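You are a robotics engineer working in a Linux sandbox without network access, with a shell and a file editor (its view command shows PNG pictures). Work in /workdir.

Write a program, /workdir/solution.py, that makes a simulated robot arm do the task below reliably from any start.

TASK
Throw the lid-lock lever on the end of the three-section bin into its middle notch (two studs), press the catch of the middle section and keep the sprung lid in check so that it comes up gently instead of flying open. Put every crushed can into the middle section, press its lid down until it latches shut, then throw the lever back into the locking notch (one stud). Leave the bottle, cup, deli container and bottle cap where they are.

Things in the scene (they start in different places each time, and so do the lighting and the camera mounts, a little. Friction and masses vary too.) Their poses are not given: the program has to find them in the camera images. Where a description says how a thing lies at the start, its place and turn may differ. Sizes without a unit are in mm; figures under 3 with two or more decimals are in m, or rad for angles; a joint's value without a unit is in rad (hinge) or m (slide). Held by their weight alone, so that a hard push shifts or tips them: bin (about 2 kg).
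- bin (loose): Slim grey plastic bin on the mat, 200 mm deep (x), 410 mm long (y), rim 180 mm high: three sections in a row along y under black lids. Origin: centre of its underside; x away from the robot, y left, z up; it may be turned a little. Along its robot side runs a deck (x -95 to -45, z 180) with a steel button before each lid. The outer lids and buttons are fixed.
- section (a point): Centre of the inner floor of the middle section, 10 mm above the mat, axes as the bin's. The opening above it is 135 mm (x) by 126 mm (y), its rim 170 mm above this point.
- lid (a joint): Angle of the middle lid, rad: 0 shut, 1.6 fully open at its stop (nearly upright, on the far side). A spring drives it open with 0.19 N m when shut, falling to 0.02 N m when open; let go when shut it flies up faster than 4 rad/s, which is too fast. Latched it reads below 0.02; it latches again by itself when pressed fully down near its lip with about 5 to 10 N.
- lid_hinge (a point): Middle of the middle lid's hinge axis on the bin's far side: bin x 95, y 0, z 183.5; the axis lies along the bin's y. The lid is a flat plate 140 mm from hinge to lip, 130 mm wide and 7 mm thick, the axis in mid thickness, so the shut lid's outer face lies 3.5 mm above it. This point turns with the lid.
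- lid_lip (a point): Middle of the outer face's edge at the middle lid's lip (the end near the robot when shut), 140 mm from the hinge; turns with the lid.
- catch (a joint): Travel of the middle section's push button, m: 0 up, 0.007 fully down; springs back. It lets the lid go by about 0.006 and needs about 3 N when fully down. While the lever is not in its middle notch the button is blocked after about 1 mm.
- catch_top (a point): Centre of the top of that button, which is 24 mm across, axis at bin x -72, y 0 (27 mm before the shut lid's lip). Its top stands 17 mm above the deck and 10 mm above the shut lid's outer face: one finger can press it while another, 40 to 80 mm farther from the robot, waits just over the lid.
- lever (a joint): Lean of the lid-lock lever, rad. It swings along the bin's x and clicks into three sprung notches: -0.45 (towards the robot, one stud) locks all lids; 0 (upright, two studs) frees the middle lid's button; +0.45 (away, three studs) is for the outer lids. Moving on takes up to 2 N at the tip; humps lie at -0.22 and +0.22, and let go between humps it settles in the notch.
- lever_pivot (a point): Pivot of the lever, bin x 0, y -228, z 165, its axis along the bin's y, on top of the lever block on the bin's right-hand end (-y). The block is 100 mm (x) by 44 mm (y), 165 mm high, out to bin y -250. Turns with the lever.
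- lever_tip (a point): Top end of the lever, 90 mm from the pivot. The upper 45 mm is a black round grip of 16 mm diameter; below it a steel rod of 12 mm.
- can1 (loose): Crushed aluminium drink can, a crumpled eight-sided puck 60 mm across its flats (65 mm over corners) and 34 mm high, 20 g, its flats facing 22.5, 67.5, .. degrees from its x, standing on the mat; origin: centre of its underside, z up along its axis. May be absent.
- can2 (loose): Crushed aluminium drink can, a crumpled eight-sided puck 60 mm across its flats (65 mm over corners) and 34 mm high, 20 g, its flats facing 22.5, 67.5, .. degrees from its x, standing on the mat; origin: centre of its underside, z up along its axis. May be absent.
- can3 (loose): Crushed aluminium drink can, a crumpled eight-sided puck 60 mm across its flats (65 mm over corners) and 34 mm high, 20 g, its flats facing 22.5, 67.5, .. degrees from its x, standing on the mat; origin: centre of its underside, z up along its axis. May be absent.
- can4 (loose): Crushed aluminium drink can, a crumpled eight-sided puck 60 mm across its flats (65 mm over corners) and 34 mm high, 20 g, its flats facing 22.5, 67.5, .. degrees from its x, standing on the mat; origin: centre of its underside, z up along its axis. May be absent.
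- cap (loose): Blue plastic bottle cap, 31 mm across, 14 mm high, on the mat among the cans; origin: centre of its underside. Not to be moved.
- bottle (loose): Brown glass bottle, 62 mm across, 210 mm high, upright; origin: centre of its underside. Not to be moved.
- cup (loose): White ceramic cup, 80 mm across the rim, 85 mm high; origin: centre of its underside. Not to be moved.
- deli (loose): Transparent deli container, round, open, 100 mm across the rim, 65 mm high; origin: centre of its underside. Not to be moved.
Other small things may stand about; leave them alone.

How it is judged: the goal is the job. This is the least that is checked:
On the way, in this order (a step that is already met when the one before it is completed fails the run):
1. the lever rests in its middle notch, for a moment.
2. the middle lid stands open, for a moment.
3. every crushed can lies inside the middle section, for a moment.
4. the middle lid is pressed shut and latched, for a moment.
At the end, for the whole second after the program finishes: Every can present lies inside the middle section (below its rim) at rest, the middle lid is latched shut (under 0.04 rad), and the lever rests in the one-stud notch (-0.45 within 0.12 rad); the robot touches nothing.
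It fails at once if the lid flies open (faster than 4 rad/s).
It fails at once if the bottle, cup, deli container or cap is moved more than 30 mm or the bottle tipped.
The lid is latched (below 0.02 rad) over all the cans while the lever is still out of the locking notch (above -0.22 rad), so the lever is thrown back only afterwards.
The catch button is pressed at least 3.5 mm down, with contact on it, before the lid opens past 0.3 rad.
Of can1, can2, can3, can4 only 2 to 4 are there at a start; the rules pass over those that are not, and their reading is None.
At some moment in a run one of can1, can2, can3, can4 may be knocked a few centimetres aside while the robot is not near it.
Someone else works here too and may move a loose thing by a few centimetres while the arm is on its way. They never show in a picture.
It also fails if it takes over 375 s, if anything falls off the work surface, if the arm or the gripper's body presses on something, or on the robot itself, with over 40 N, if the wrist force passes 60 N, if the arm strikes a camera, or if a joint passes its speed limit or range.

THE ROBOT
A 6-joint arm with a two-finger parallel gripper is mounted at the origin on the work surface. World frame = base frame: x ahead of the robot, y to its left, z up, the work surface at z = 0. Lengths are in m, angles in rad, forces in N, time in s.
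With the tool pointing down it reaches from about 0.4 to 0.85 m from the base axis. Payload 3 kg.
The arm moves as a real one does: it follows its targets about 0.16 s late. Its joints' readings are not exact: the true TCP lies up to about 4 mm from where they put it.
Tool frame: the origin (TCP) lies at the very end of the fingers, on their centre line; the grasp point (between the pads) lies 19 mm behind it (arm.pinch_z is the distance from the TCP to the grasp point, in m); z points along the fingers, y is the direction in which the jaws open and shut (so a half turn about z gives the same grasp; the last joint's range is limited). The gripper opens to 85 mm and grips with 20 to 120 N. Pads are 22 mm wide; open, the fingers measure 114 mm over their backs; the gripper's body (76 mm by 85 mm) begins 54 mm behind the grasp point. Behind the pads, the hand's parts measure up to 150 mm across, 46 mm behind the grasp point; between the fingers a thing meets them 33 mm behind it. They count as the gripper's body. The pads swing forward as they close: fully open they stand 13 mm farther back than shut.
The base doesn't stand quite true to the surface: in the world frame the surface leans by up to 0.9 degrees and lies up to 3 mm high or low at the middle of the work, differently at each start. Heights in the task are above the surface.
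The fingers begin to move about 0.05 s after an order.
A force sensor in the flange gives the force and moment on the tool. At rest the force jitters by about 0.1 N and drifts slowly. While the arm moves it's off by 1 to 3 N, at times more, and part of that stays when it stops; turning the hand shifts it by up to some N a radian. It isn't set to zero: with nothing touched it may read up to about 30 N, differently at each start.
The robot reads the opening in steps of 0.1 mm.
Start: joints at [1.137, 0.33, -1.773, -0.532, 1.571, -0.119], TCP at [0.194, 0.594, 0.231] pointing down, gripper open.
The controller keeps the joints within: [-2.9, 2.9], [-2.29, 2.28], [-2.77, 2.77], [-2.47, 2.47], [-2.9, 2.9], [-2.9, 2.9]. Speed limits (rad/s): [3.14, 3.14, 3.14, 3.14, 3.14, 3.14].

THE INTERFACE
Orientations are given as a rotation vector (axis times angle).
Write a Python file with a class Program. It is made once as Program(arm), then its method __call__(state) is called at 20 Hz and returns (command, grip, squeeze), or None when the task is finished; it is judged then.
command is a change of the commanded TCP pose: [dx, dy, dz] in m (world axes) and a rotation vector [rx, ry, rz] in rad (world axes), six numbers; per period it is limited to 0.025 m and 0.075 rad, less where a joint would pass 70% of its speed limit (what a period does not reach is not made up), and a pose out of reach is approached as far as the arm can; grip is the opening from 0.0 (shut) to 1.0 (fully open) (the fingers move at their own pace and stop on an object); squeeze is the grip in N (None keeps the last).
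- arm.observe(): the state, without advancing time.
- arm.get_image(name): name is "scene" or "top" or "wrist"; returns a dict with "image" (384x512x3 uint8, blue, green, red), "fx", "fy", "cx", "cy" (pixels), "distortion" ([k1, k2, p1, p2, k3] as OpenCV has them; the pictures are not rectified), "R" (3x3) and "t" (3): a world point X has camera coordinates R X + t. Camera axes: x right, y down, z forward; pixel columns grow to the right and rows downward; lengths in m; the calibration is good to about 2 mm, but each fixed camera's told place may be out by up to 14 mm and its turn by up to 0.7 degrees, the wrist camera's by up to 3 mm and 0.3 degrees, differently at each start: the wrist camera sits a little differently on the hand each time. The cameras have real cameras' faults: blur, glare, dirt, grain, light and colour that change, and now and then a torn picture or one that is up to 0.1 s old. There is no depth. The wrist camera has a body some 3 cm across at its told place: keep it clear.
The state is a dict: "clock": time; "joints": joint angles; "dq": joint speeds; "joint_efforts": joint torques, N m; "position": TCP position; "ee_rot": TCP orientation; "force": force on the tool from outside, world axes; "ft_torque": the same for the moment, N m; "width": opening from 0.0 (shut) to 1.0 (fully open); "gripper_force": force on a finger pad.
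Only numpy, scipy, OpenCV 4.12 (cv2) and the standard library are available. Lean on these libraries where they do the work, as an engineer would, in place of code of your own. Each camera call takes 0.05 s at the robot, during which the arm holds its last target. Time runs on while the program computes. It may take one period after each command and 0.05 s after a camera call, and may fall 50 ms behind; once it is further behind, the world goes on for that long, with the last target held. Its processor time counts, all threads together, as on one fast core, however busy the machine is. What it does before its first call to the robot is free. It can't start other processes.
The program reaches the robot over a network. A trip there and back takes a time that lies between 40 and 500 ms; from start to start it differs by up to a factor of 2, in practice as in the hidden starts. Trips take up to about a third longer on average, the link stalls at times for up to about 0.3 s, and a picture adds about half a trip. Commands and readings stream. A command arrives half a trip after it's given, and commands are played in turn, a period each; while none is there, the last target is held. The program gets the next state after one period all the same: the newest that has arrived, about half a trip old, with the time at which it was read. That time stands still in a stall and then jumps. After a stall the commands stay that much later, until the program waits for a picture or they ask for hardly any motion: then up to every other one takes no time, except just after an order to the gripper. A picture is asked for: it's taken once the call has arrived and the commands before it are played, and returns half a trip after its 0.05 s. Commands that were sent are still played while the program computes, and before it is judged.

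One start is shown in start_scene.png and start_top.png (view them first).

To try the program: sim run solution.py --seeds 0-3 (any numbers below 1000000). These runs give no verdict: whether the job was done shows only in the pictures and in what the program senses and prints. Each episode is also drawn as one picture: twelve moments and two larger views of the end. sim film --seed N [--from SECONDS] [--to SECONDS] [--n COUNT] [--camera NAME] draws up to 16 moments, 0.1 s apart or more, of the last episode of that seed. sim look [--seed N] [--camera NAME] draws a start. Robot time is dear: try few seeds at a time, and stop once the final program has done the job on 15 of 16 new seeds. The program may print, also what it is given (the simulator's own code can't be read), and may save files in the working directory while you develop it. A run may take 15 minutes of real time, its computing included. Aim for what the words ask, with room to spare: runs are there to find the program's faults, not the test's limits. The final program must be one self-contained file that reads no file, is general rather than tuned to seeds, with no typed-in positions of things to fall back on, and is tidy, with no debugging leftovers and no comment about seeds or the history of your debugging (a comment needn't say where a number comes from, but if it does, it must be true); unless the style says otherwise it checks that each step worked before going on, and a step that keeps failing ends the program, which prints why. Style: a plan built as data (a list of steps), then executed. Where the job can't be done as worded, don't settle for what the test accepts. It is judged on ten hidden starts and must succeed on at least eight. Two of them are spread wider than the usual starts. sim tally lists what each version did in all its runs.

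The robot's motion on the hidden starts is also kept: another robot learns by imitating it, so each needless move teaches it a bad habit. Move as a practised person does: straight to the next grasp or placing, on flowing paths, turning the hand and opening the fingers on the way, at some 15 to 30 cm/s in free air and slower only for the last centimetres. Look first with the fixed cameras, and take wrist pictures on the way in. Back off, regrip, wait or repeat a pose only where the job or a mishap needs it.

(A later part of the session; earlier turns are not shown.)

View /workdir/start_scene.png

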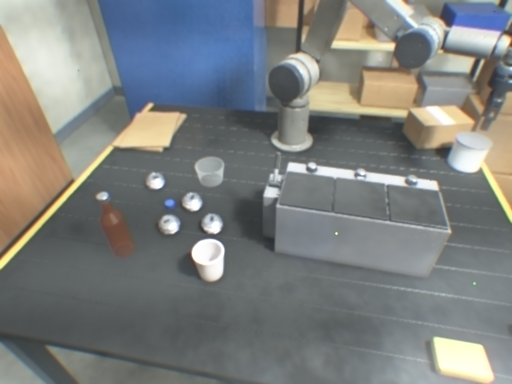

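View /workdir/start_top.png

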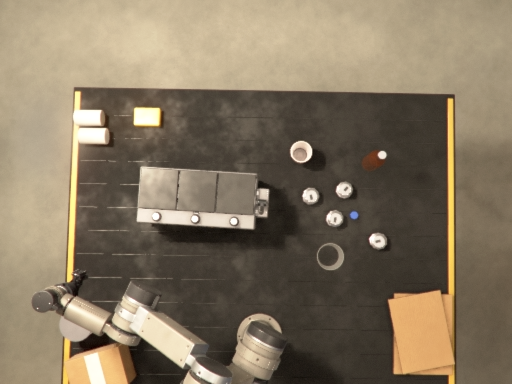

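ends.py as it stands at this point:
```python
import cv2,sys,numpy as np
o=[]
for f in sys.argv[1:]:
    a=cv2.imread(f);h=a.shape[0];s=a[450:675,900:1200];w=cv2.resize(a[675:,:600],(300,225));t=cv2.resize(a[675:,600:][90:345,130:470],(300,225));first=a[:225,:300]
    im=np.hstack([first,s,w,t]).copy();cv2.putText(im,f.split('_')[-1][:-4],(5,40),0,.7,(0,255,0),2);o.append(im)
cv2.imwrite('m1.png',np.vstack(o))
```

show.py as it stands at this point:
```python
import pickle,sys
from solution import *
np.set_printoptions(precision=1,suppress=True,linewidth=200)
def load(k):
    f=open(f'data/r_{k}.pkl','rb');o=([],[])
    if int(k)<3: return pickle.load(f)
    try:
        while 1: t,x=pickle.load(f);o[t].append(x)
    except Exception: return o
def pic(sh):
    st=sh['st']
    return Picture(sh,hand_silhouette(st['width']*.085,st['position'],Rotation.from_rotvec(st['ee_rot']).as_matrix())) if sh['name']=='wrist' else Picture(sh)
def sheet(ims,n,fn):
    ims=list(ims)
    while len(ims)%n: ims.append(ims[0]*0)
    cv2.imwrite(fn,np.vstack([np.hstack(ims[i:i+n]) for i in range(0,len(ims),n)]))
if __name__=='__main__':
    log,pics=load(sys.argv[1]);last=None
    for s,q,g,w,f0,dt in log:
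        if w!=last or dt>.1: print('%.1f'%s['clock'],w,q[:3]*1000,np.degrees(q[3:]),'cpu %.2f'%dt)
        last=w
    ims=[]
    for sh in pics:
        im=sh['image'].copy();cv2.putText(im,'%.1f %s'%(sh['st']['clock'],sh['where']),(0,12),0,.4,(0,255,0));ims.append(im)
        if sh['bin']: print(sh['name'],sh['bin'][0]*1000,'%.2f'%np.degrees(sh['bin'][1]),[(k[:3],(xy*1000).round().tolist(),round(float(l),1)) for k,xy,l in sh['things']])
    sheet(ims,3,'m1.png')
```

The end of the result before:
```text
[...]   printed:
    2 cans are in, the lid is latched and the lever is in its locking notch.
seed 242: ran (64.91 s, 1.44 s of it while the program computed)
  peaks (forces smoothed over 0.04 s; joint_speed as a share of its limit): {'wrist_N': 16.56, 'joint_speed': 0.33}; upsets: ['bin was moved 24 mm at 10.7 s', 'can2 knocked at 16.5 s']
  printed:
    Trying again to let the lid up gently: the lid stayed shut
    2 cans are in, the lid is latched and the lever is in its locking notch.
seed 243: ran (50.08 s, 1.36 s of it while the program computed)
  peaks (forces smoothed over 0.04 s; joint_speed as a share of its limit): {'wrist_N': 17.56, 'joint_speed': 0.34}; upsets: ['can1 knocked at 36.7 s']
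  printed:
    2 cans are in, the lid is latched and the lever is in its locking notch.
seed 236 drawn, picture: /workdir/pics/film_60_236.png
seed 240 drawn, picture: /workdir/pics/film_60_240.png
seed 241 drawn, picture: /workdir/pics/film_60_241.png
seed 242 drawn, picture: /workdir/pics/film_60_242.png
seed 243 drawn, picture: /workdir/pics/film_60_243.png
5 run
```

```bash
cd /workdir && python3 ends.py pics/film_60_2*.png && cp m1.png m3.png; sim film --seed 242 --from 9.8 --to 15.8 --n 16 --camera wrist; sim run solution.py --seeds 244-247
```

View /workdir/m3.png

```text
picture: /workdir/pics/part_10_242.png
seed 244: ran (48.32 s, 1.34 s of it while the program computed)
  peaks (forces smoothed over 0.04 s; joint_speed as a share of its limit): {'wrist_N': 18.25, 'joint_speed': 0.35}
  printed:
    2 cans are in, the lid is latched and the lever is in its locking notch.
seed 245: ran (68.28 s, 1.62 s of it while the program computed)
  peaks (forces smoothed over 0.04 s; joint_speed as a share of its limit): {'wrist_N': 18.07, 'joint_speed': 0.35}; upsets: ['can1 was moved 32 mm at 19.9 s', 'can4 knocked at 56.3 s']
  printed:
    4 cans are in, the lid is latched and the lever is in its locking notch.
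seed 246: ran (70.51 s, 1.63 s of it while the program computed)
  peaks (forces smoothed over 0.04 s; joint_speed as a share of its limit): {'wrist_N': 18.53, 'joint_speed': 0.34}; upsets: ['can4 knocked at 38.2 s']
  printed:
    4 cans are in, the lid is latched and the lever is in its locking notch.
seed 247: ran (62.2 s, 1.56 s of it while the program computed)
  peaks (forces smoothed over 0.04 s; joint_speed as a share of its limit): {'wrist_N': 18.59, 'joint_speed': 0.36}; upsets: ['can2 knocked at 50.0 s']
  printed:
    3 cans are in, the lid is latched and the lever is in its locking notch.
seed 244 drawn, picture: /workdir/pics/film_64_244.png
seed 245 drawn, picture: /workdir/pics/film_64_245.png
seed 246 drawn, picture: /workdir/pics/film_64_246.png
seed 247 drawn, picture: /workdir/pics/film_64_247.png
4 run
```

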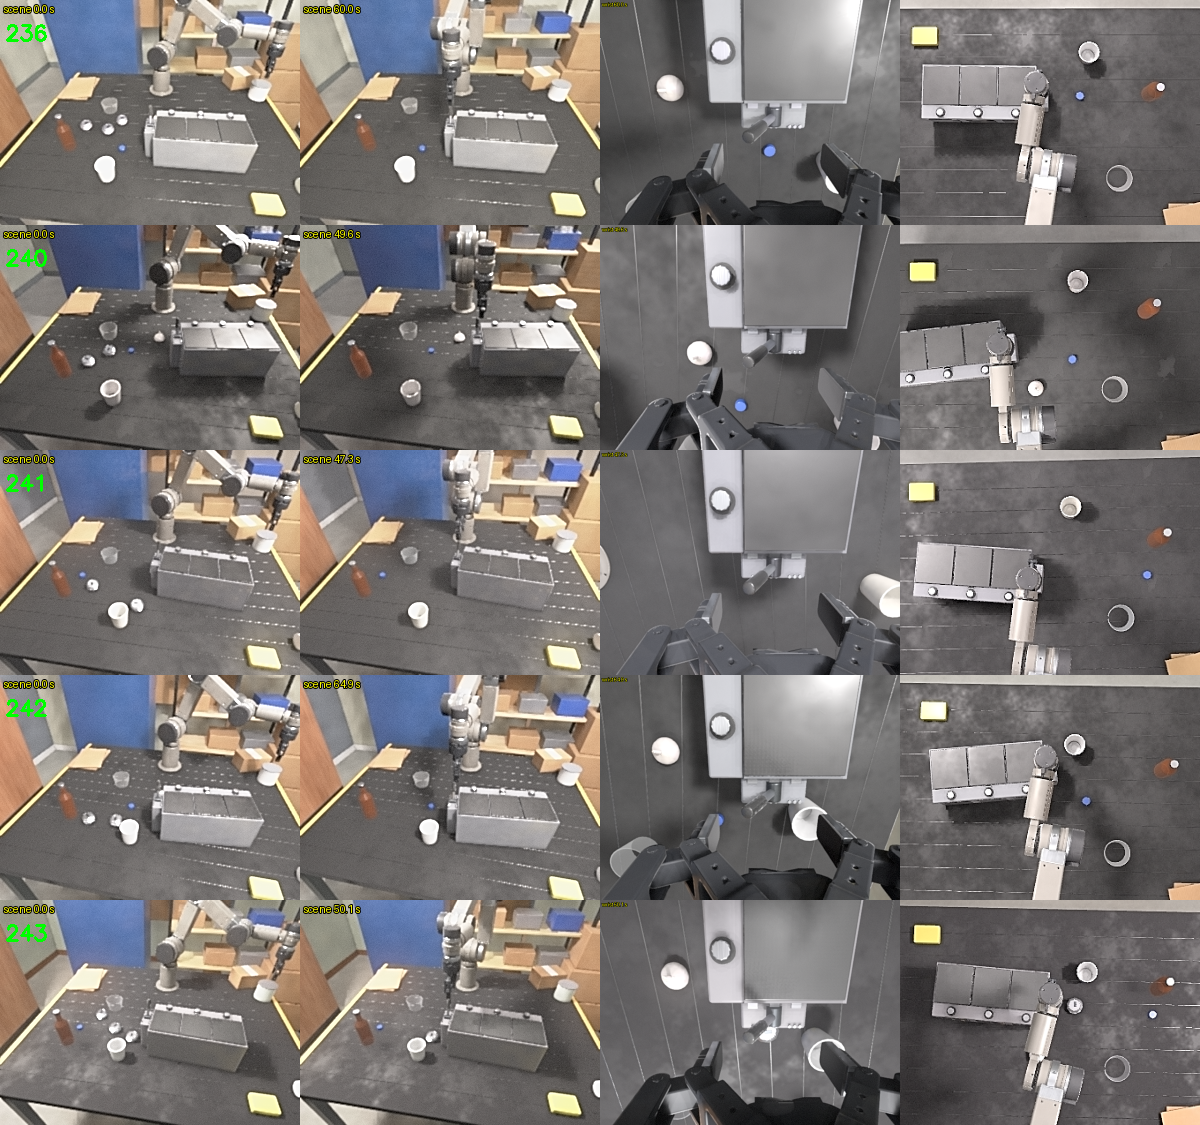

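```bash
cd /workdir && sim run dev.py --seeds 243; python3 checks.py 27 | grep -v lever; python3 show.py 27 | grep -E "^(top|wrist)"; python3 - <<'E'
from show import *
log,pics=load(27);ims=[]
for sh in pics:
    if sh['name']=='top': ims.append(cv2.resize(sh['image'][100:260,200:400],None,fx=4,fy=4,interpolation=cv2.INTER_CUBIC))
sheet(ims[:4],2,'m2.png')
E
python3 ends.py pics/film_64_2*.png && cp m1.png m3.png
```

View /workdir/m2.png

View /workdir/m3.png

View /workdir/pics/part_10_242.png

```text
seed 243: ran (50.13 s, 1.41 s of it while the program computed)
  peaks (forces smoothed over 0.04 s; joint_speed as a share of its limit): {'wrist_N': 16.83, 'joint_speed': 0.34}; upsets: ['can1 knocked at 36.7 s']
  printed:
    log 27
    2 cans are in, the lid is latched and the lever is in its locking notch.
seed 243 drawn, picture: /workdir/pics/film_65_243.png
1 run
run 27 T 48.1
  10.3 open_lid q 0.89 0.89 d [2.4 0.5 0. ] 0.24 z 2.7 open 1.35 null 0.69
  17.2 open_lid q 0.93 0.93 d [-0.7 -1.4  0. ] -0.24 z 2.7 open 8.56 null 1.54
  17.7 top q 0.71 [-10.8  10.9   0. ] -0.42
  21.1 can can top like 1.28 (array([-3.5, -0.5]), 'tab 0.90 like 2.61')
  26.7 top q 0.64 [-10.8  10.9   0. ] -0.45
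  31.2 can can top like 1.19 (array([-5. ,  2.5]), 'tab 0.82 like 2.95')
  37.1 top q 0.64 [-10.8  10.9   0. ] -0.46
  45.0 shut_lid q 0.92 0.92 d [0.5 0.7 0. ] 0.26 z 2.7 lip 0.80 0.26
   widths ['59.4', '59.5', '0.0']
wrist [567.7 176.7   0. ] -4.12 [('bot', [618.0, -462.0], 0.0), ('cap', [655.0, -516.0], 0.0), ('cup', [672.0, -175.0], 0.0), ('del', [307.0, -297.0], 0.0), ('can', [500.0, -243.0], 1.3), ('can', [401.0, -356.0], 1.2), ('oth', [549.0, -134.0], 0.9), ('oth', [351.0, 11.0], 0.4)]
wrist [576.8 166.5   2.8] -3.72 [('bot', [618.0, -462.0], 0.0), ('cap', [655.0, -516.0], 0.0), ('cup', [672.0, -175.0], 0.0), ('del', [307.0, -297.0], 0.0), ('can', [500.0, -243.0], 1.3), ('can', [401.0, -356.0], 1.2), ('oth', [549.0, -134.0], 0.9), ('oth', [351.0, 11.0], 0.4)]
wrist [576.6 166.5   2.7] -3.66 [('bot', [618.0, -462.0], 0.0), ('cap', [655.0, -516.0], 0.0), ('cup', [672.0, -175.0], 0.0), ('del', [307.0, -297.0], 0.0), ('can', [500.0, -243.0], 1.3), ('can', [401.0, -356.0], 1.2), ('oth', [549.0, -134.0], 0.9), ('oth', [351.0, 11.0], 0.4)]
wrist [579.  166.9   2.7] -3.42 [('bot', [618.0, -462.0], 0.0), ('cap', [655.0, -516.0], 0.0), ('cup', [672.0, -175.0], 0.0), ('del', [307.0, -297.0], 0.0), ('can', [500.0, -243.0], 1.3), ('can', [401.0, -356.0], 1.2), ('oth', [549.0, -134.0], 0.9), ('oth', [351.0, 11.0], 0.4)]
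top [578.3 165.5   2.7] -3.65 [('bot', [618.0, -462.0], 0.0), ('cap', [655.0, -516.0], 0.0), ('cup', [672.0, -175.0], 0.0), ('del', [307.0, -297.0], 0.0), ('can', [500.0, -243.0], 1.3), ('can', [401.0, -356.0], 1.2), ('oth', [549.0, -134.0], 0.9), ('oth', [351.0, 11.0], 0.4)]
wrist [578.3 165.5   2.7] -3.65 [('bot', [636.0, -473.0], 0.0), ('cap', [673.0, -526.0], 0.0), ('cup', [686.0, -186.0], 0.0), ('del', [321.0, -311.0], 0.0), ('can', [514.0, -254.0], 1.3), ('can', [415.0, -370.0], 1.2), ('oth', [563.0, -148.0], 0.9), ('oth', [363.0, -2.0], 0.4)]
top [578.3 165.5   2.7] -3.65 [('bot', [636.0, -473.0], 0.0), ('cap', [673.0, -526.0], 0.0), ('cup', [686.0, -186.0], 0.0), ('del', [321.0, -311.0], 0.0), ('can', [415.0, -370.0], 1.2), ('oth', [563.0, -148.0], 0.9), ('oth', [363.0, -2.0], 0.4)]
wrist [578.3 165.5   2.7] -3.65 [('bot', [636.0, -473.0], 0.0), ('cap', [673.0, -526.0], 0.0), ('cup', [686.0, -186.0], 0.0), ('del', [321.0, -311.0], 0.0), ('can', [415.0, -370.0], 1.2), ('oth', [563.0, -148.0], 0.9), ('oth', [363.0, -2.0], 0.4)]
top [578.3 165.5   2.7] -3.65 [('bot', [636.0, -473.0], 0.0), ('cap', [673.0, -526.0], 0.0), ('cup', [686.0, -186.0], 0.0), ('del', [321.0, -311.0], 0.0), ('oth', [563.0, -148.0], 0.9), ('oth', [363.0, -2.0], 0.4)]
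wrist [578.3 165.5   2.7] -3.65 [('bot', [636.0, -473.0], 0.0), ('cap', [673.0, -526.0], 0.0), ('cup', [686.0, -186.0], 0.0), ('del', [321.0, -311.0], 0.0), ('oth', [563.0, -148.0], 0.9), ('oth', [363.0, -2.0], 0.4)]
wrist [576.6 166.5   2.7] -3.66 [('bot', [636.0, -473.0], 0.0), ('cap', [673.0, -526.0], 0.0), ('cup', [686.0, -186.0], 0.0), ('del', [321.0, -311.0], 0.0), ('oth', [563.0, -148.0], 0.9), ('oth', [363.0, -2.0], 0.4)]
```

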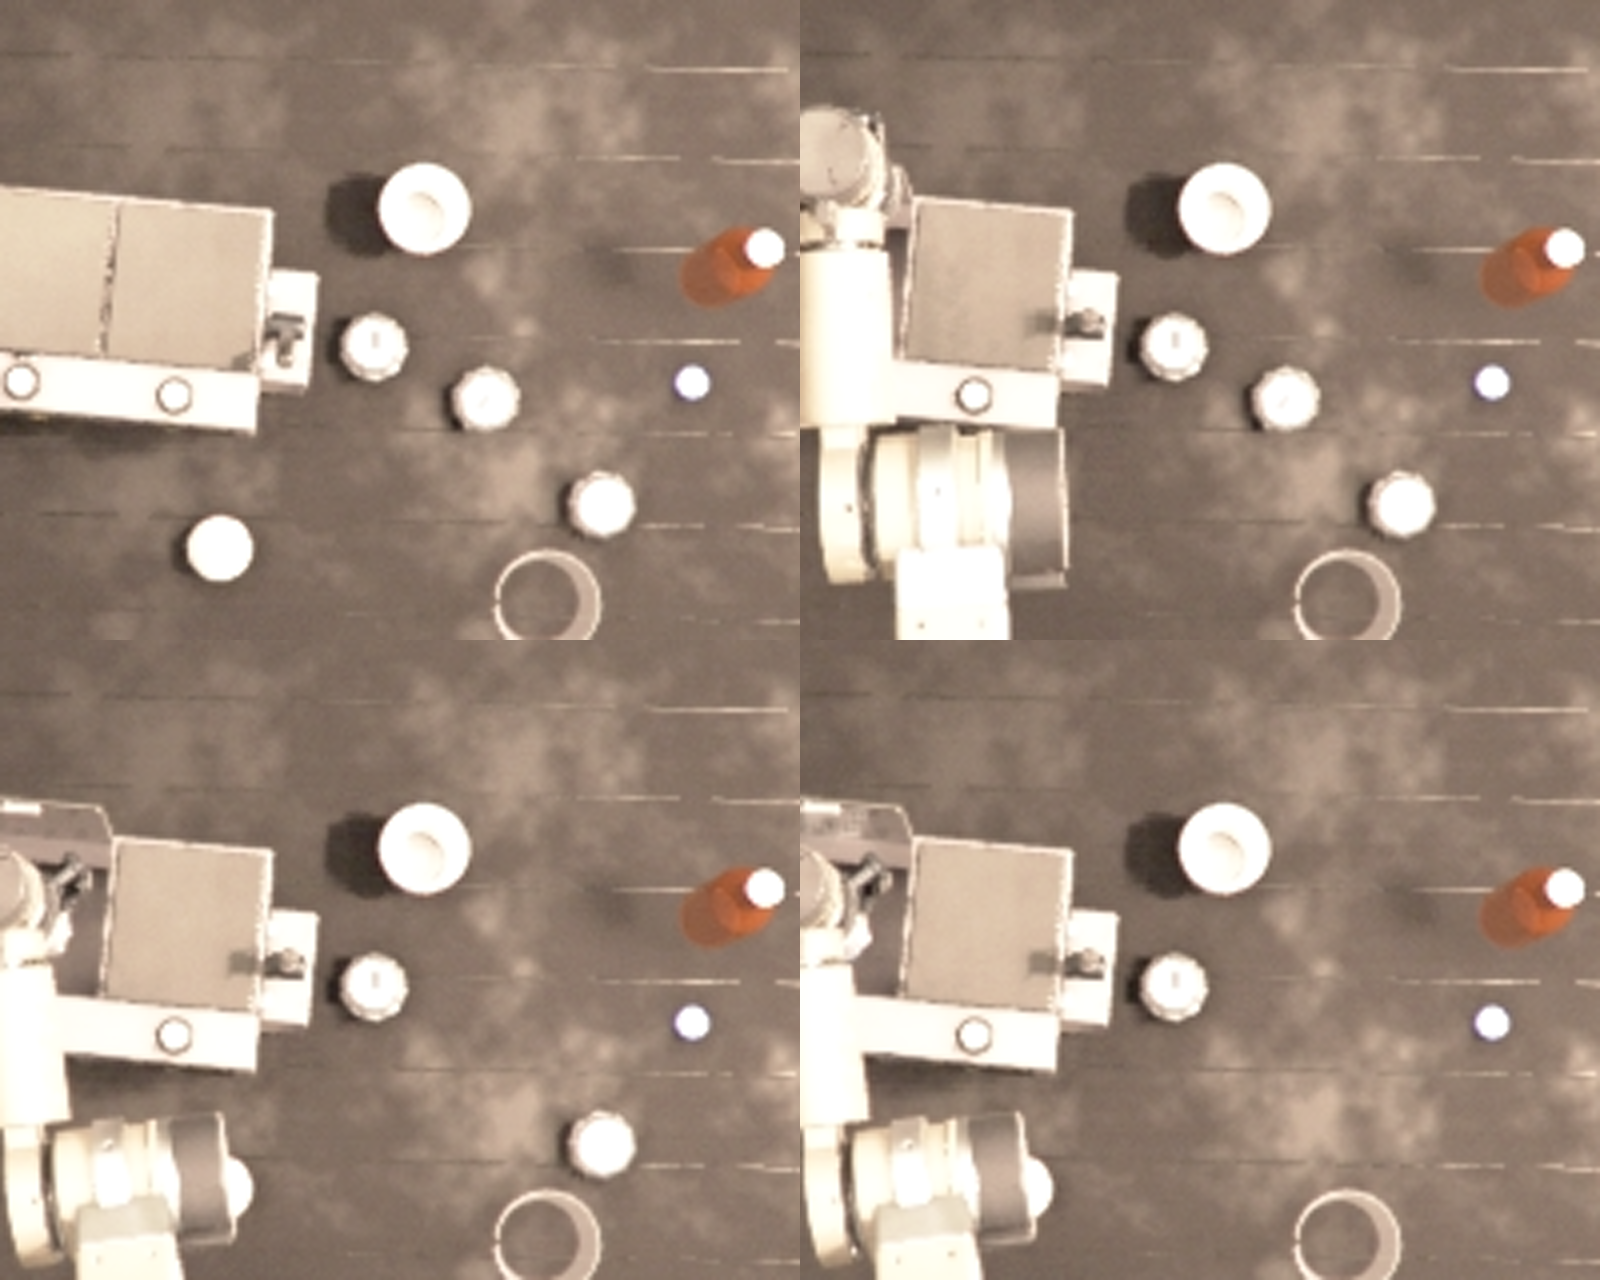

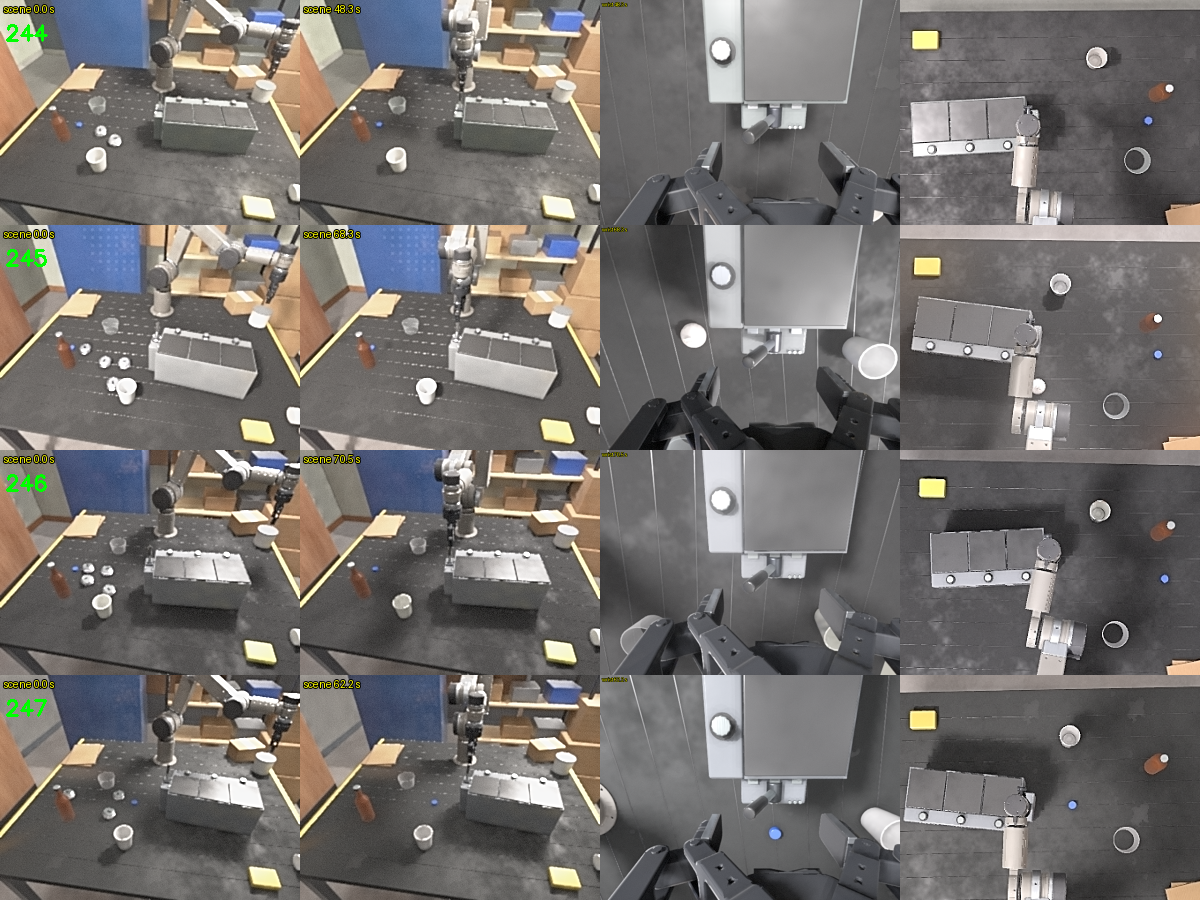

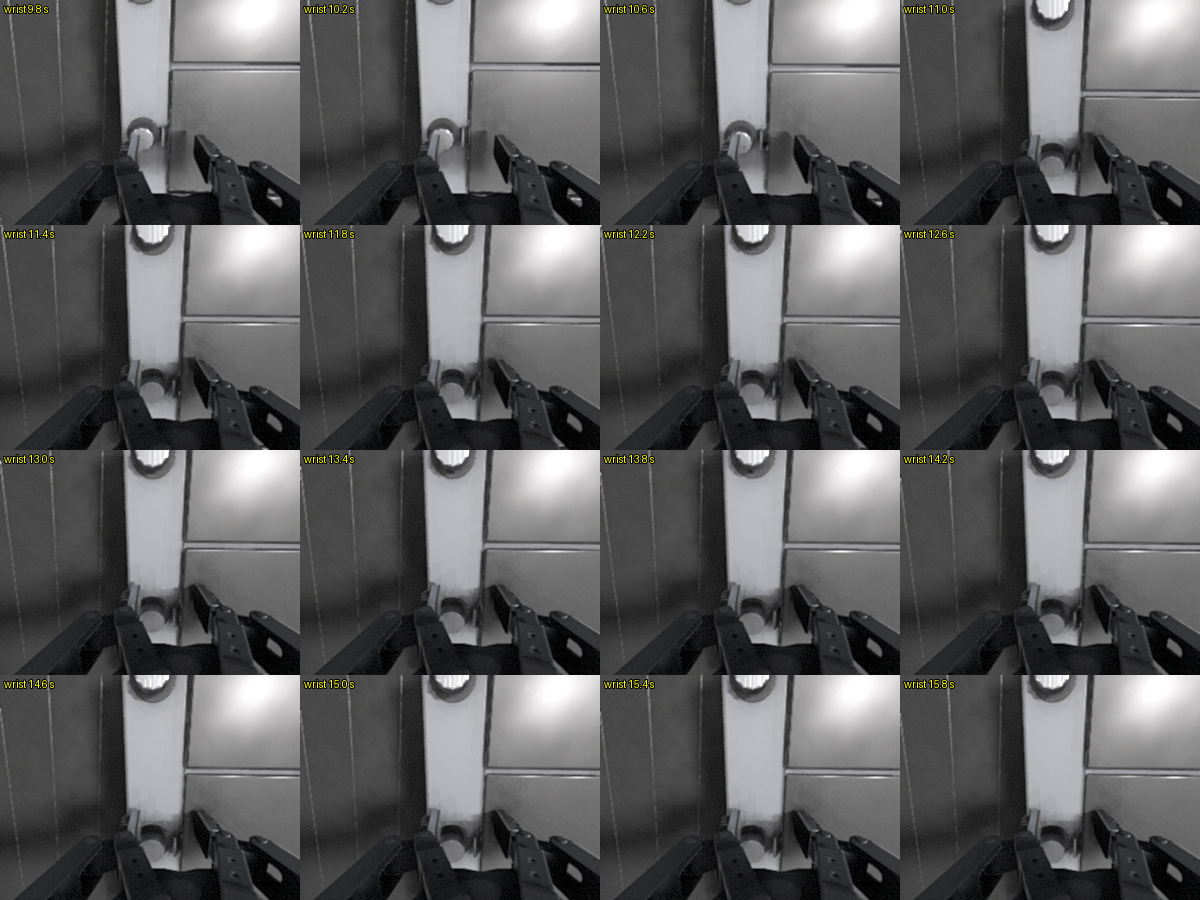

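```bash
cd /workdir && cat > t22.py <<'E'
from show import *
import copy
d=pickle.load(open('data/p0_0.pkl','rb'))['top'];S=[]
shots=[(f's{s}',dict(d,image=cv2.imread(f'looks/top_{s}.png'))) for s in range(48)]
for k in range(3,28):
    log,pics=load(k);shots.append((f'r{k}',pics[0]))
for n,sh in shots:
    p=Picture(sh);f=search_bin(p,Frame(np.array([.6,0,0.])),np.array([.28,.55]),.56,.007);f,q=fit_bin(p,f,False)
    for t in survey(p,f):
        if t.kind in('can','other'): S.append((n,sh,t.xy,t.likeness))
pickle.dump(S,open('data/discs.pk','wb'))
print([(n,(xy*1000).round(),round(float(l),2)) for n,_,xy,l in S if l<1.25])
E
python3 t22.py; cat > t23.py <<'E'
from show import *
S=pickle.load(open('data/discs.pk','rb'));rng=np.random.default_rng(0)
def feats(picture,xy):
    N=48;angles=np.linspace(0,2*np.pi,N,endpoint=False);radii=np.arange(0,.048,.0005)
    spokes=np.column_stack([np.cos(angles),np.sin(angles),np.zeros(N)]);basis=spokes+[0,0,1];centre=np.array([*xy,CAN_HEIGHT/2]);outer=(radii>.022)&(radii<.040)
    for _ in range(3):
        grey,_=picture.sample(centre+spokes[:,None]*radii[:,None]);sl=gaussian_filter1d(grey,2.,axis=1,order=1)
        edge=radii[outer][sl[:,outer].argmin(1)];c=np.linalg.lstsq(basis,edge,rcond=None)[0];centre[:2]+=c[:2]
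    face=np.percentile(grey[:,(radii>.014)&(radii<.021)],60);con=face-np.median(grey[:,radii>.04])
    rag=1000*np.mean(np.abs(basis@c-edge));dark=(face-grey[:,radii<.012].min())/con
    def hf(lo,hi,a=4,b=13):
        r=grey[:,(radii>c[2]+lo)&(radii<c[2]+hi)].mean(1);F=np.abs(np.fft.rfft(r))/N*2;return np.sqrt((F[a:b]**2).sum())/con
    F=np.abs(np.fft.rfft(edge))/N*2000
    return rag,dark,hf(-.003,.003),hf(-.006,0),hf(-.008,-.002),hf(-.004,.004,5,12),np.sqrt((F[4:13]**2).sum()),c[2]*1000,np.median(-sl[:,outer].min(1))/con*10
names='rag dark rim in in2 rim2 edgeF radius sharp'.split();R={}
for var in('plain','bright','blur','grain'):
    X=[];Y=[]
    for n,sh,xy,l in S:
        g=np.hypot(*(xy-[.36,0]))<.07 and l<.95
        im=sh['image'].astype(np.float32)
        if var=='bright':
            p=Picture(sh);v=p.sample(np.array([[*xy,.017]])+[[.017,0,0],[-.017,0,0],[0,.017,0],[0,-.017,0]])[0].mean()
            if v<245: im=im*330/v
        if var=='blur': im=cv2.GaussianBlur(im,(0,0),.8)
        if var=='grain': im=im+rng.normal(0,8,im.shape)
        X.append(feats(Picture(dict(sh,image=np.clip(im,0,255).astype(np.uint8))),xy));Y.append(g)
    X=np.array(X);Y=np.array(Y);R[var]=(X,Y);print(var,Y.sum(),(~Y).sum())
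    for i,nm in enumerate(names): print('  %-7s garlic %s  can %s'%(nm,np.percentile(X[Y,i],[0,50,90,100]).round(3).tolist(),np.percentile(X[~Y,i],[0,2,10,50,100]).round(3).tolist()))
pickle.dump(R,open('data/feat.pk','wb'))
E
python3 t23.py
```

```text
[('s0', array([372.,   7.]), 0.83), ('s2', array([376.,  11.]), 0.63), ('s3', array([394., -21.]), 0.55), ('s5', array([380.,   4.]), 0.69), ('s8', array([376.,  11.]), 0.78), ('s9', array([ 531., -113.]), 1.21), ('s10', array([401.,  11.]), 0.78), ('s12', array([ 549., -247.]), 1.1), ('s12', array([376.,   4.]), 0.75), ('s22', array([376., -21.]), 0.78), ('s23', array([394.,  -3.]), 0.69), ('s25', array([394.,  -7.]), 0.7), ('s26', array([383.,  -7.]), 0.62), ('s27', array([397., -14.]), 0.71), ('s30', array([358., -10.]), 0.79), ('s31', array([362.,  14.]), 0.65), ('s32', array([394.,   0.]), 0.85), ('s35', array([365., -14.]), 0.59), ('s36', array([383.,  18.]), 0.76), ('s39', array([376.,   0.]), 0.51), ('s41', array([390.,   0.]), 0.68), ('s45', array([376., -17.]), 0.66), ('s46', array([397.,  -7.]), 0.73), ('s47', array([390., -14.]), 0.76), ('r3', array([376.,  11.]), 0.63), ('r4', array([376.,  11.]), 0.63), ('r6', array([369., -10.]), 0.67), ('r9', array([369., -10.]), 0.67), ('r10', array([ 464., -409.]), 1.23), ('r13', array([362.,  32.]), 0.56), ('r14', array([ 464., -409.]), 1.23), ('r19', array([365.,   7.]), 0.79), ('r22', array([362., -28.]), 0.6), ('r24', array([362., -28.]), 0.6), ('r25', array([348.,  -3.]), 0.61), ('r26', array([376.,  -6.]), 0.55), ('r27', array([ 401., -356.]), 1.19), ('r27', array([ 549., -134.]), 0.86), ('r27', array([351.,  11.]), 0.43)]
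plain 33 210
  rag     garlic [0.416, 0.513, 0.621, 0.719]  can [0.55, 0.907, 1.231, 2.016, 3.389]
  dark    garlic [0.0, 0.145, 0.265, 0.452]  can [0.0, 0.269, 0.414, 0.613, 0.888]
  rim     garlic [0.021, 0.033, 0.045, 0.048]  can [0.036, 0.037, 0.047, 0.078, 0.157]
  in      garlic [0.018, 0.026, 0.033, 0.046]  can [0.029, 0.032, 0.039, 0.061, 0.152]
  in2     garlic [0.009, 0.017, 0.026, 0.046]  can [0.018, 0.023, 0.032, 0.048, 0.139]
  rim2    garlic [0.013, 0.024, 0.036, 0.044]  can [0.029, 0.033, 0.041, 0.062, 0.129]
  edgeF   garlic [0.424, 0.582, 0.711, 0.729]  can [0.768, 0.964, 1.326, 2.191, 4.295]
  radius  garlic [29.823, 30.323, 31.048, 31.479]  can [24.167, 25.386, 26.705, 29.297, 33.0]
  sharp   garlic [0.538, 0.681, 0.792, 0.906]  can [0.41, 0.443, 0.466, 0.507, 0.842]
bright 33 210
  rag     garlic [0.416, 0.511, 0.621, 0.719]  can [0.498, 0.631, 0.796, 1.475, 3.389]
  dark    garlic [0.0, 0.067, 0.166, 0.25]  can [0.0, 0.058, 0.33, 0.504, 0.803]
  rim     garlic [0.022, 0.037, 0.048, 0.059]  can [0.036, 0.038, 0.055, 0.083, 0.157]
  in      garlic [0.018, 0.024, 0.035, 0.045]  can [0.029, 0.032, 0.041, 0.062, 0.111]
  in2     garlic [0.009, 0.015, 0.02, 0.039]  can [0.018, 0.023, 0.03, 0.044, 0.08]
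  rim2    garlic [0.013, 0.029, 0.036, 0.044]  can [0.029, 0.033, 0.044, 0.067, 0.115]
  edgeF   garlic [0.379, 0.582, 0.724, 0.814]  can [0.626, 0.714, 0.889, 1.624, 4.295]
  radius  garlic [30.177, 30.698, 31.081, 31.479]  can [24.167, 25.531, 27.052, 30.828, 33.302]
  sharp   garlic [0.629, 0.787, 0.839, 0.906]  can [0.451, 0.467, 0.49, 0.574, 0.897]
blur 33 210
  rag     garlic [0.398, 0.5, 0.561, 0.715]  can [0.547, 0.655, 0.847, 1.433, 3.156]
  dark    garlic [0.0, 0.086, 0.161, 0.301]  can [0.0, 0.126, 0.257, 0.434, 0.699]
  rim     garlic [0.013, 0.019, 0.026, 0.034]  can [0.017, 0.021, 0.027, 0.044, 0.097]
  in      garlic [0.011, 0.017, 0.022, 0.033]  can [0.014, 0.017, 0.024, 0.037, 0.093]
  in2     garlic [0.007, 0.013, 0.019, 0.033]  can [0.01, 0.013, 0.019, 0.03, 0.087]
  rim2    garlic [0.008, 0.015, 0.022, 0.032]  can [0.015, 0.019, 0.024, 0.036, 0.07]
  edgeF   garlic [0.404, 0.521, 0.609, 0.679]  can [0.584, 0.637, 0.824, 1.475, 4.144]
  radius  garlic [29.417, 30.062, 30.86, 31.312]  can [24.594, 25.252, 26.481, 28.927, 32.219]
  sharp   garlic [0.394, 0.475, 0.508, 0.548]  can [0.309, 0.332, 0.355, 0.384, 0.512]
grain 33 210
  rag     garlic [0.47, 0.56, 0.642, 0.788]  can [0.619, 0.92, 1.243, 2.06, 3.29]
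  dark    garlic [0.057, 0.158, 0.276, 0.465]  can [0.046, 0.284, 0.423, 0.614, 0.909]
  rim     garlic [0.021, 0.038, 0.05, 0.057]  can [0.034, 0.039, 0.05, 0.08, 0.165]
  in      garlic [0.017, 0.032, 0.04, 0.047]  can [0.03, 0.035, 0.043, 0.063, 0.134]
  in2     garlic [0.011, 0.024, 0.034, 0.051]  can [0.019, 0.026, 0.033, 0.05, 0.108]
  rim2    garlic [0.015, 0.028, 0.04, 0.05]  can [0.033, 0.035, 0.042, 0.063, 0.123]
  edgeF   garlic [0.507, 0.643, 0.79, 0.876]  can [0.896, 1.056, 1.405, 2.29, 4.23]
  radius  garlic [29.969, 30.354, 31.044, 31.49]  can [24.125, 25.602, 26.8, 29.271, 32.937]
  sharp   garlic [0.556, 0.688, 0.808, 0.898]  can [0.414, 0.45, 0.478, 0.52, 0.853]
```

```bash
cd /workdir && cat > t24.py <<'E'
from show import *
S=pickle.load(open('data/discs.pk','rb'));rng=np.random.default_rng(0)
def feats(p,xy,sig=.5):
    N=64;angles=np.linspace(0,2*np.pi,N,endpoint=False);radii=np.arange(0,.046,.0005)
    spokes=np.column_stack([np.cos(angles),np.sin(angles),np.zeros(N)]);basis=spokes+[0,0,1];centre=np.array([*xy,CAN_HEIGHT/2])
    px=p.project(centre);u,v=px.astype(int);crop=cv2.GaussianBlur(cv2.resize(p.grey[v-20:v+21,u-20:u+21],None,fx=4,fy=4,interpolation=cv2.INTER_CUBIC),(0,0),4*sig)
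    def samp(P):
        q=(p.project(P)-[u-20,v-20]+.5)*4-.5;return map_coordinates(crop,np.moveaxis(q,-1,0)[::-1],order=1,mode='nearest')
    def cross(grey,face,mat,lev):
        g=(grey[:,radii>=.016]-mat)/(face-mat);return .016+.0005*np.clip((g-lev)/.1+.5,0,1).sum(1)
    for _ in range(3):
        grey=samp(centre+spokes[:,None]*radii[:,None]);face=np.percentile(grey[:,(radii>.014)&(radii<.021)],60);mat=np.median(grey[:,radii>.04])
        e=cross(grey,face,mat,.5);c=np.linalg.lstsq(basis,e,rcond=None)[0];centre[:2]+=c[:2]
    con=face-mat
    def band(x,a,b): F=np.abs(np.fft.rfft(x))/N*2;return np.sqrt((F[a:b]**2).sum())
    o=[]
    for lev in(.4,.6,.8):
        e=cross(grey,face,mat,lev)*1000;o+=[band(e,3,13),band(e,7,13)]
    rim=grey[:,(radii>c[2]-.004)&(radii<c[2]+.002)].mean(1)/con
    o+=[band(rim,4,13),band(rim,7,13),(face-grey[:,radii<.012].min())/con]
    o.append(np.median(cross(grey,face,mat,.3)-cross(grey,face,mat,.85))*1000)
    return o,np.abs(np.fft.rfft(rim))[:16]/N*200
names='e4 e4h e6 e6h e8 e8h rim rimh dark width'.split();R={}
for var in('plain','bright','blur','grain'):
    X=[];Y=[];F=[]
    for n,sh,xy,l in S:
        g=np.hypot(*(xy-[.36,0]))<.07 and l<.95
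        im=sh['image'].astype(np.float32)
        if var=='bright':
            p=Picture(sh);v=p.sample(np.array([[*xy,.017]])+[[.017,0,0],[-.017,0,0],[0,.017,0],[0,-.017,0]])[0].mean()
            if v<245: im=im*330/v
        if var=='blur': im=cv2.GaussianBlur(im,(0,0),.8)
        if var=='grain': im=im+rng.normal(0,8,im.shape)
        a,b=feats(Picture(dict(sh,image=np.clip(im,0,255).astype(np.uint8))),xy);X.append(a);F.append(b);Y.append(g)
    X=np.array(X);Y=np.array(Y);F=np.array(F);R[var]=(X,Y);print(var,np.median(F[Y],0)[2:],np.median(F[~Y],0)[2:])
    for i,nm in enumerate(names): print('  %-7s garlic %s  can %s'%(nm,np.percentile(X[Y,i],[0,50,90,100]).round(3).tolist(),np.percentile(X[~Y,i],[0,2,10,50,100]).round(3).tolist()))
pickle.dump(R,open('data/feat2.pk','wb'))
E
python3 t24.py
```

```text
plain [4.1 1.5 1.1 1.3 0.8 0.4 0.7 0.9 0.6 0.6 0.4 0.4 0.3 0.3] [10.5  3.9  2.3  1.8  1.5  1.6  2.1  2.5  2.   1.   0.7  0.6  0.5  0.4]
  e4      garlic [0.174, 0.327, 0.455, 0.702]  can [0.369, 0.501, 0.68, 0.98, 2.332]
  e4h     garlic [0.114, 0.177, 0.237, 0.287]  can [0.3, 0.368, 0.463, 0.643, 1.367]
  e6      garlic [0.18, 0.323, 0.579, 1.309]  can [0.415, 0.503, 0.62, 1.133, 2.69]
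  e6h     garlic [0.093, 0.168, 0.243, 0.284]  can [0.265, 0.287, 0.39, 0.657, 1.45]
  e8      garlic [0.295, 0.504, 1.302, 2.052]  can [0.466, 0.546, 0.667, 1.386, 3.847]
  e8h     garlic [0.108, 0.225, 0.529, 0.607]  can [0.184, 0.332, 0.435, 0.723, 1.77]
  rim     garlic [0.018, 0.029, 0.04, 0.045]  can [0.027, 0.033, 0.04, 0.066, 0.132]
  rimh    garlic [0.01, 0.018, 0.027, 0.032]  can [0.022, 0.025, 0.029, 0.048, 0.117]
  dark    garlic [0.0, 0.118, 0.224, 0.39]  can [0.001, 0.198, 0.356, 0.578, 0.832]
  width   garlic [3.783, 4.797, 6.051, 7.877]  can [4.689, 5.453, 6.488, 7.556, 11.344]
bright [3.9 1.5 1.2 1.4 0.9 0.7 0.7 1.  0.7 0.8 0.6 0.5 0.4 0.4] [9.9 4.2 2.3 1.8 1.6 1.5 2.  2.8 2.9 1.1 0.7 0.7 0.6 0.5]
  e4      garlic [0.174, 0.329, 0.406, 0.496]  can [0.369, 0.51, 0.669, 0.922, 1.964]
  e4h     garlic [0.116, 0.182, 0.263, 0.287]  can [0.3, 0.368, 0.478, 0.648, 1.367]
  e6      garlic [0.18, 0.327, 0.444, 0.671]  can [0.415, 0.483, 0.622, 0.962, 2.519]
  e6h     garlic [0.093, 0.174, 0.262, 0.306]  can [0.265, 0.287, 0.399, 0.617, 1.16]
  e8      garlic [0.227, 0.409, 0.626, 1.301]  can [0.466, 0.528, 0.638, 1.101, 2.934]
  e8h     garlic [0.108, 0.198, 0.306, 0.371]  can [0.184, 0.332, 0.409, 0.626, 1.288]
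  rim     garlic [0.018, 0.032, 0.042, 0.05]  can [0.027, 0.033, 0.042, 0.07, 0.131]
  rimh    garlic [0.01, 0.022, 0.031, 0.036]  can [0.022, 0.025, 0.032, 0.055, 0.096]
  dark    garlic [0.0, 0.06, 0.14, 0.21]  can [0.001, 0.047, 0.276, 0.463, 0.727]
  width   garlic [3.783, 4.278, 4.755, 5.558]  can [3.872, 4.195, 4.666, 6.267, 8.263]
blur [3.4 1.2 0.7 0.9 0.6 0.3 0.4 0.5 0.3 0.2 0.1 0.1 0.1 0.1] [8.8 3.2 1.8 1.3 1.  1.  1.1 1.3 1.1 0.4 0.2 0.2 0.1 0.1]
  e4      garlic [0.169, 0.266, 0.452, 0.743]  can [0.275, 0.351, 0.483, 0.756, 1.764]
  e4h     garlic [0.076, 0.113, 0.172, 0.217]  can [0.204, 0.221, 0.274, 0.403, 1.095]
  e6      garlic [0.157, 0.284, 0.577, 1.089]  can [0.281, 0.325, 0.436, 0.815, 2.007]
  e6h     garlic [0.059, 0.106, 0.158, 0.191]  can [0.164, 0.171, 0.231, 0.36, 0.795]
  e8      garlic [0.222, 0.433, 0.962, 1.702]  can [0.302, 0.352, 0.44, 1.005, 3.329]
  e8h     garlic [0.042, 0.134, 0.245, 0.327]  can [0.104, 0.151, 0.219, 0.38, 1.25]
  rim     garlic [0.012, 0.018, 0.024, 0.032]  can [0.016, 0.02, 0.025, 0.04, 0.089]
  rimh    garlic [0.006, 0.009, 0.014, 0.016]  can [0.012, 0.012, 0.016, 0.025, 0.063]
  dark    garlic [-0.001, 0.082, 0.152, 0.296]  can [-0.0, 0.113, 0.246, 0.417, 0.665]
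  width   garlic [5.892, 6.767, 7.739, 9.022]  can [6.425, 6.978, 7.614, 8.35, 11.268]
grain [3.9 1.5 1.  1.5 1.  0.8 0.6 0.9 0.7 0.7 0.5 0.5 0.4 0.4] [10.6  3.8  2.4  1.8  1.5  1.7  2.1  2.6  2.   1.   0.8  0.7  0.5  0.5]
  e4      garlic [0.205, 0.369, 0.48, 0.714]  can [0.398, 0.551, 0.729, 1.011, 1.976]
  e4h     garlic [0.106, 0.192, 0.298, 0.343]  can [0.317, 0.402, 0.506, 0.663, 1.414]
  e6      garlic [0.198, 0.383, 0.618, 1.293]  can [0.469, 0.544, 0.634, 1.151, 2.627]
  e6h     garlic [0.123, 0.181, 0.292, 0.336]  can [0.291, 0.331, 0.442, 0.67, 1.53]
  e8      garlic [0.302, 0.602, 1.345, 2.104]  can [0.496, 0.562, 0.714, 1.455, 3.789]
  e8h     garlic [0.141, 0.321, 0.598, 0.821]  can [0.199, 0.351, 0.436, 0.756, 1.756]
  rim     garlic [0.021, 0.034, 0.043, 0.05]  can [0.028, 0.036, 0.041, 0.067, 0.138]
  rimh    garlic [0.009, 0.02, 0.032, 0.039]  can [0.024, 0.026, 0.032, 0.048, 0.116]
  dark    garlic [0.028, 0.119, 0.239, 0.383]  can [0.03, 0.202, 0.344, 0.571, 0.838]
  width   garlic [3.725, 4.815, 6.101, 8.263]  can [4.577, 5.323, 6.455, 7.445, 11.643]
```

```bash
cd /workdir && python3 - <<'E'
s=open('t24.py').read()
s=s.replace("""    for lev in(.4,.6,.8):
        e=cross(grey,face,mat,lev)*1000;o+=[band(e,3,13),band(e,7,13)]""","""    for lev in(.3,.4,.5):
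        e=cross(grey,face,mat,lev)*1000;o+=[band(e,8,11),band(e,3,8)]""").replace("names='e4 e4h e6 e6h e8 e8h","names='h3 l3 h4 l4 h5 l5")
open('t25.py','w').write(s)
E
python3 t25.py | grep -E "^[a-z]|  [hl][345]"; python3 - <<'E'
import pickle,numpy as np,itertools
R=pickle.load(open('data/feat2.pk','rb'));X=np.vstack([v[0] for v in R.values()]);Y=np.hstack([v[1] for v in R.values()]);o=[]
for l,a,b in itertools.product((0,2,4),(0,.15,.3,.5),(0,.15,.3,.5,.8)):
    s=X[:,l]+a*X[:,l+1]+b*X[:,8];n=len(s)//4
    o.append((s[~Y].min()/s[Y].max(),l,a,b,s[Y].max(),s[~Y].min(),s[:n][Y[:n]].max(),s[:n][~Y[:n]].min()))
for x in sorted(o)[::-1][:10]: print(np.round(x,2))
E
```

```text
plain [4.1 1.5 1.1 1.3 0.8 0.4 0.7 0.9 0.6 0.6 0.4 0.4 0.3 0.3] [10.5  3.9  2.3  1.8  1.5  1.6  2.1  2.5  2.   1.   0.7  0.6  0.5  0.4]
  h3      garlic [0.065, 0.152, 0.214, 0.276]  can [0.245, 0.318, 0.421, 0.569, 1.402]
  l3      garlic [0.137, 0.268, 0.394, 0.523]  can [0.215, 0.292, 0.35, 0.701, 1.855]
  h4      garlic [0.046, 0.14, 0.184, 0.249]  can [0.228, 0.302, 0.368, 0.566, 1.009]
  l4      garlic [0.138, 0.268, 0.438, 0.687]  can [0.229, 0.264, 0.386, 0.773, 2.082]
  h5      garlic [0.042, 0.137, 0.19, 0.244]  can [0.181, 0.272, 0.347, 0.544, 1.11]
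  l5      garlic [0.15, 0.262, 0.482, 0.975]  can [0.274, 0.324, 0.415, 0.825, 1.855]
bright [3.9 1.5 1.2 1.4 0.9 0.7 0.7 1.  0.7 0.8 0.6 0.5 0.4 0.4] [9.9 4.2 2.3 1.8 1.6 1.5 2.  2.8 2.9 1.1 0.7 0.7 0.6 0.5]
  h3      garlic [0.065, 0.156, 0.215, 0.276]  can [0.245, 0.318, 0.425, 0.572, 1.402]
  l3      garlic [0.139, 0.268, 0.377, 0.425]  can [0.227, 0.293, 0.349, 0.673, 1.855]
  h4      garlic [0.046, 0.146, 0.189, 0.249]  can [0.228, 0.302, 0.392, 0.558, 1.009]
  l4      garlic [0.146, 0.269, 0.371, 0.468]  can [0.212, 0.26, 0.363, 0.693, 1.803]
  h5      garlic [0.042, 0.144, 0.192, 0.244]  can [0.181, 0.276, 0.35, 0.548, 1.11]
  l5      garlic [0.14, 0.273, 0.397, 0.537]  can [0.183, 0.3, 0.386, 0.725, 1.767]
blur [3.4 1.2 0.7 0.9 0.6 0.3 0.4 0.5 0.3 0.2 0.1 0.1 0.1 0.1] [8.8 3.2 1.8 1.3 1.  1.  1.1 1.3 1.1 0.4 0.2 0.2 0.1 0.1]
  h3      garlic [0.065, 0.105, 0.159, 0.218]  can [0.163, 0.186, 0.257, 0.37, 1.058]
  l3      garlic [0.149, 0.259, 0.41, 0.604]  can [0.212, 0.288, 0.341, 0.655, 1.788]
  h4      garlic [0.053, 0.098, 0.144, 0.2]  can [0.15, 0.167, 0.229, 0.353, 0.862]
  l4      garlic [0.143, 0.242, 0.441, 0.739]  can [0.212, 0.251, 0.326, 0.662, 1.716]
  h5      garlic [0.04, 0.096, 0.131, 0.191]  can [0.127, 0.137, 0.204, 0.329, 0.625]
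  l5      garlic [0.135, 0.244, 0.497, 0.908]  can [0.194, 0.274, 0.324, 0.675, 1.769]
grain [3.9 1.5 1.  1.5 1.  0.8 0.6 0.9 0.7 0.7 0.5 0.5 0.4 0.4] [10.6  3.8  2.4  1.8  1.5  1.7  2.1  2.6  2.   1.   0.8  0.7  0.5  0.5]
  h3      garlic [0.052, 0.151, 0.242, 0.303]  can [0.267, 0.334, 0.443, 0.58, 1.32]
  l3      garlic [0.141, 0.311, 0.425, 0.562]  can [0.296, 0.324, 0.403, 0.722, 1.857]
  h4      garlic [0.04, 0.142, 0.213, 0.293]  can [0.243, 0.319, 0.401, 0.581, 1.102]
  l4      garlic [0.127, 0.285, 0.441, 0.701]  can [0.27, 0.308, 0.421, 0.785, 1.786]
  h5      garlic [0.048, 0.141, 0.21, 0.298]  can [0.237, 0.266, 0.379, 0.564, 1.062]
  l5      garlic [0.123, 0.295, 0.504, 0.978]  can [0.248, 0.308, 0.45, 0.828, 1.844]
[0.77 0.   0.5  0.5  0.56 0.43 0.52 0.69]
[0.77 0.   0.3  0.5  0.48 0.37 0.45 0.59]
[0.77 0.   0.15 0.5  0.42 0.33 0.4  0.52]
[0.76 0.   0.   0.5  0.37 0.28 0.35 0.45]
[0.75 2.   0.3  0.5  0.47 0.35 0.42 0.53]
[0.75 2.   0.15 0.5  0.41 0.31 0.37 0.47]
[0.74 0.   0.5  0.8  0.66 0.49 0.57 0.79]
[0.74 0.   0.5  0.3  0.54 0.4  0.49 0.62]
[0.74 2.   0.5  0.5  0.56 0.41 0.56 0.61]
[0.73 4.   0.15 0.5  0.42 0.31 0.37 0.45]
```

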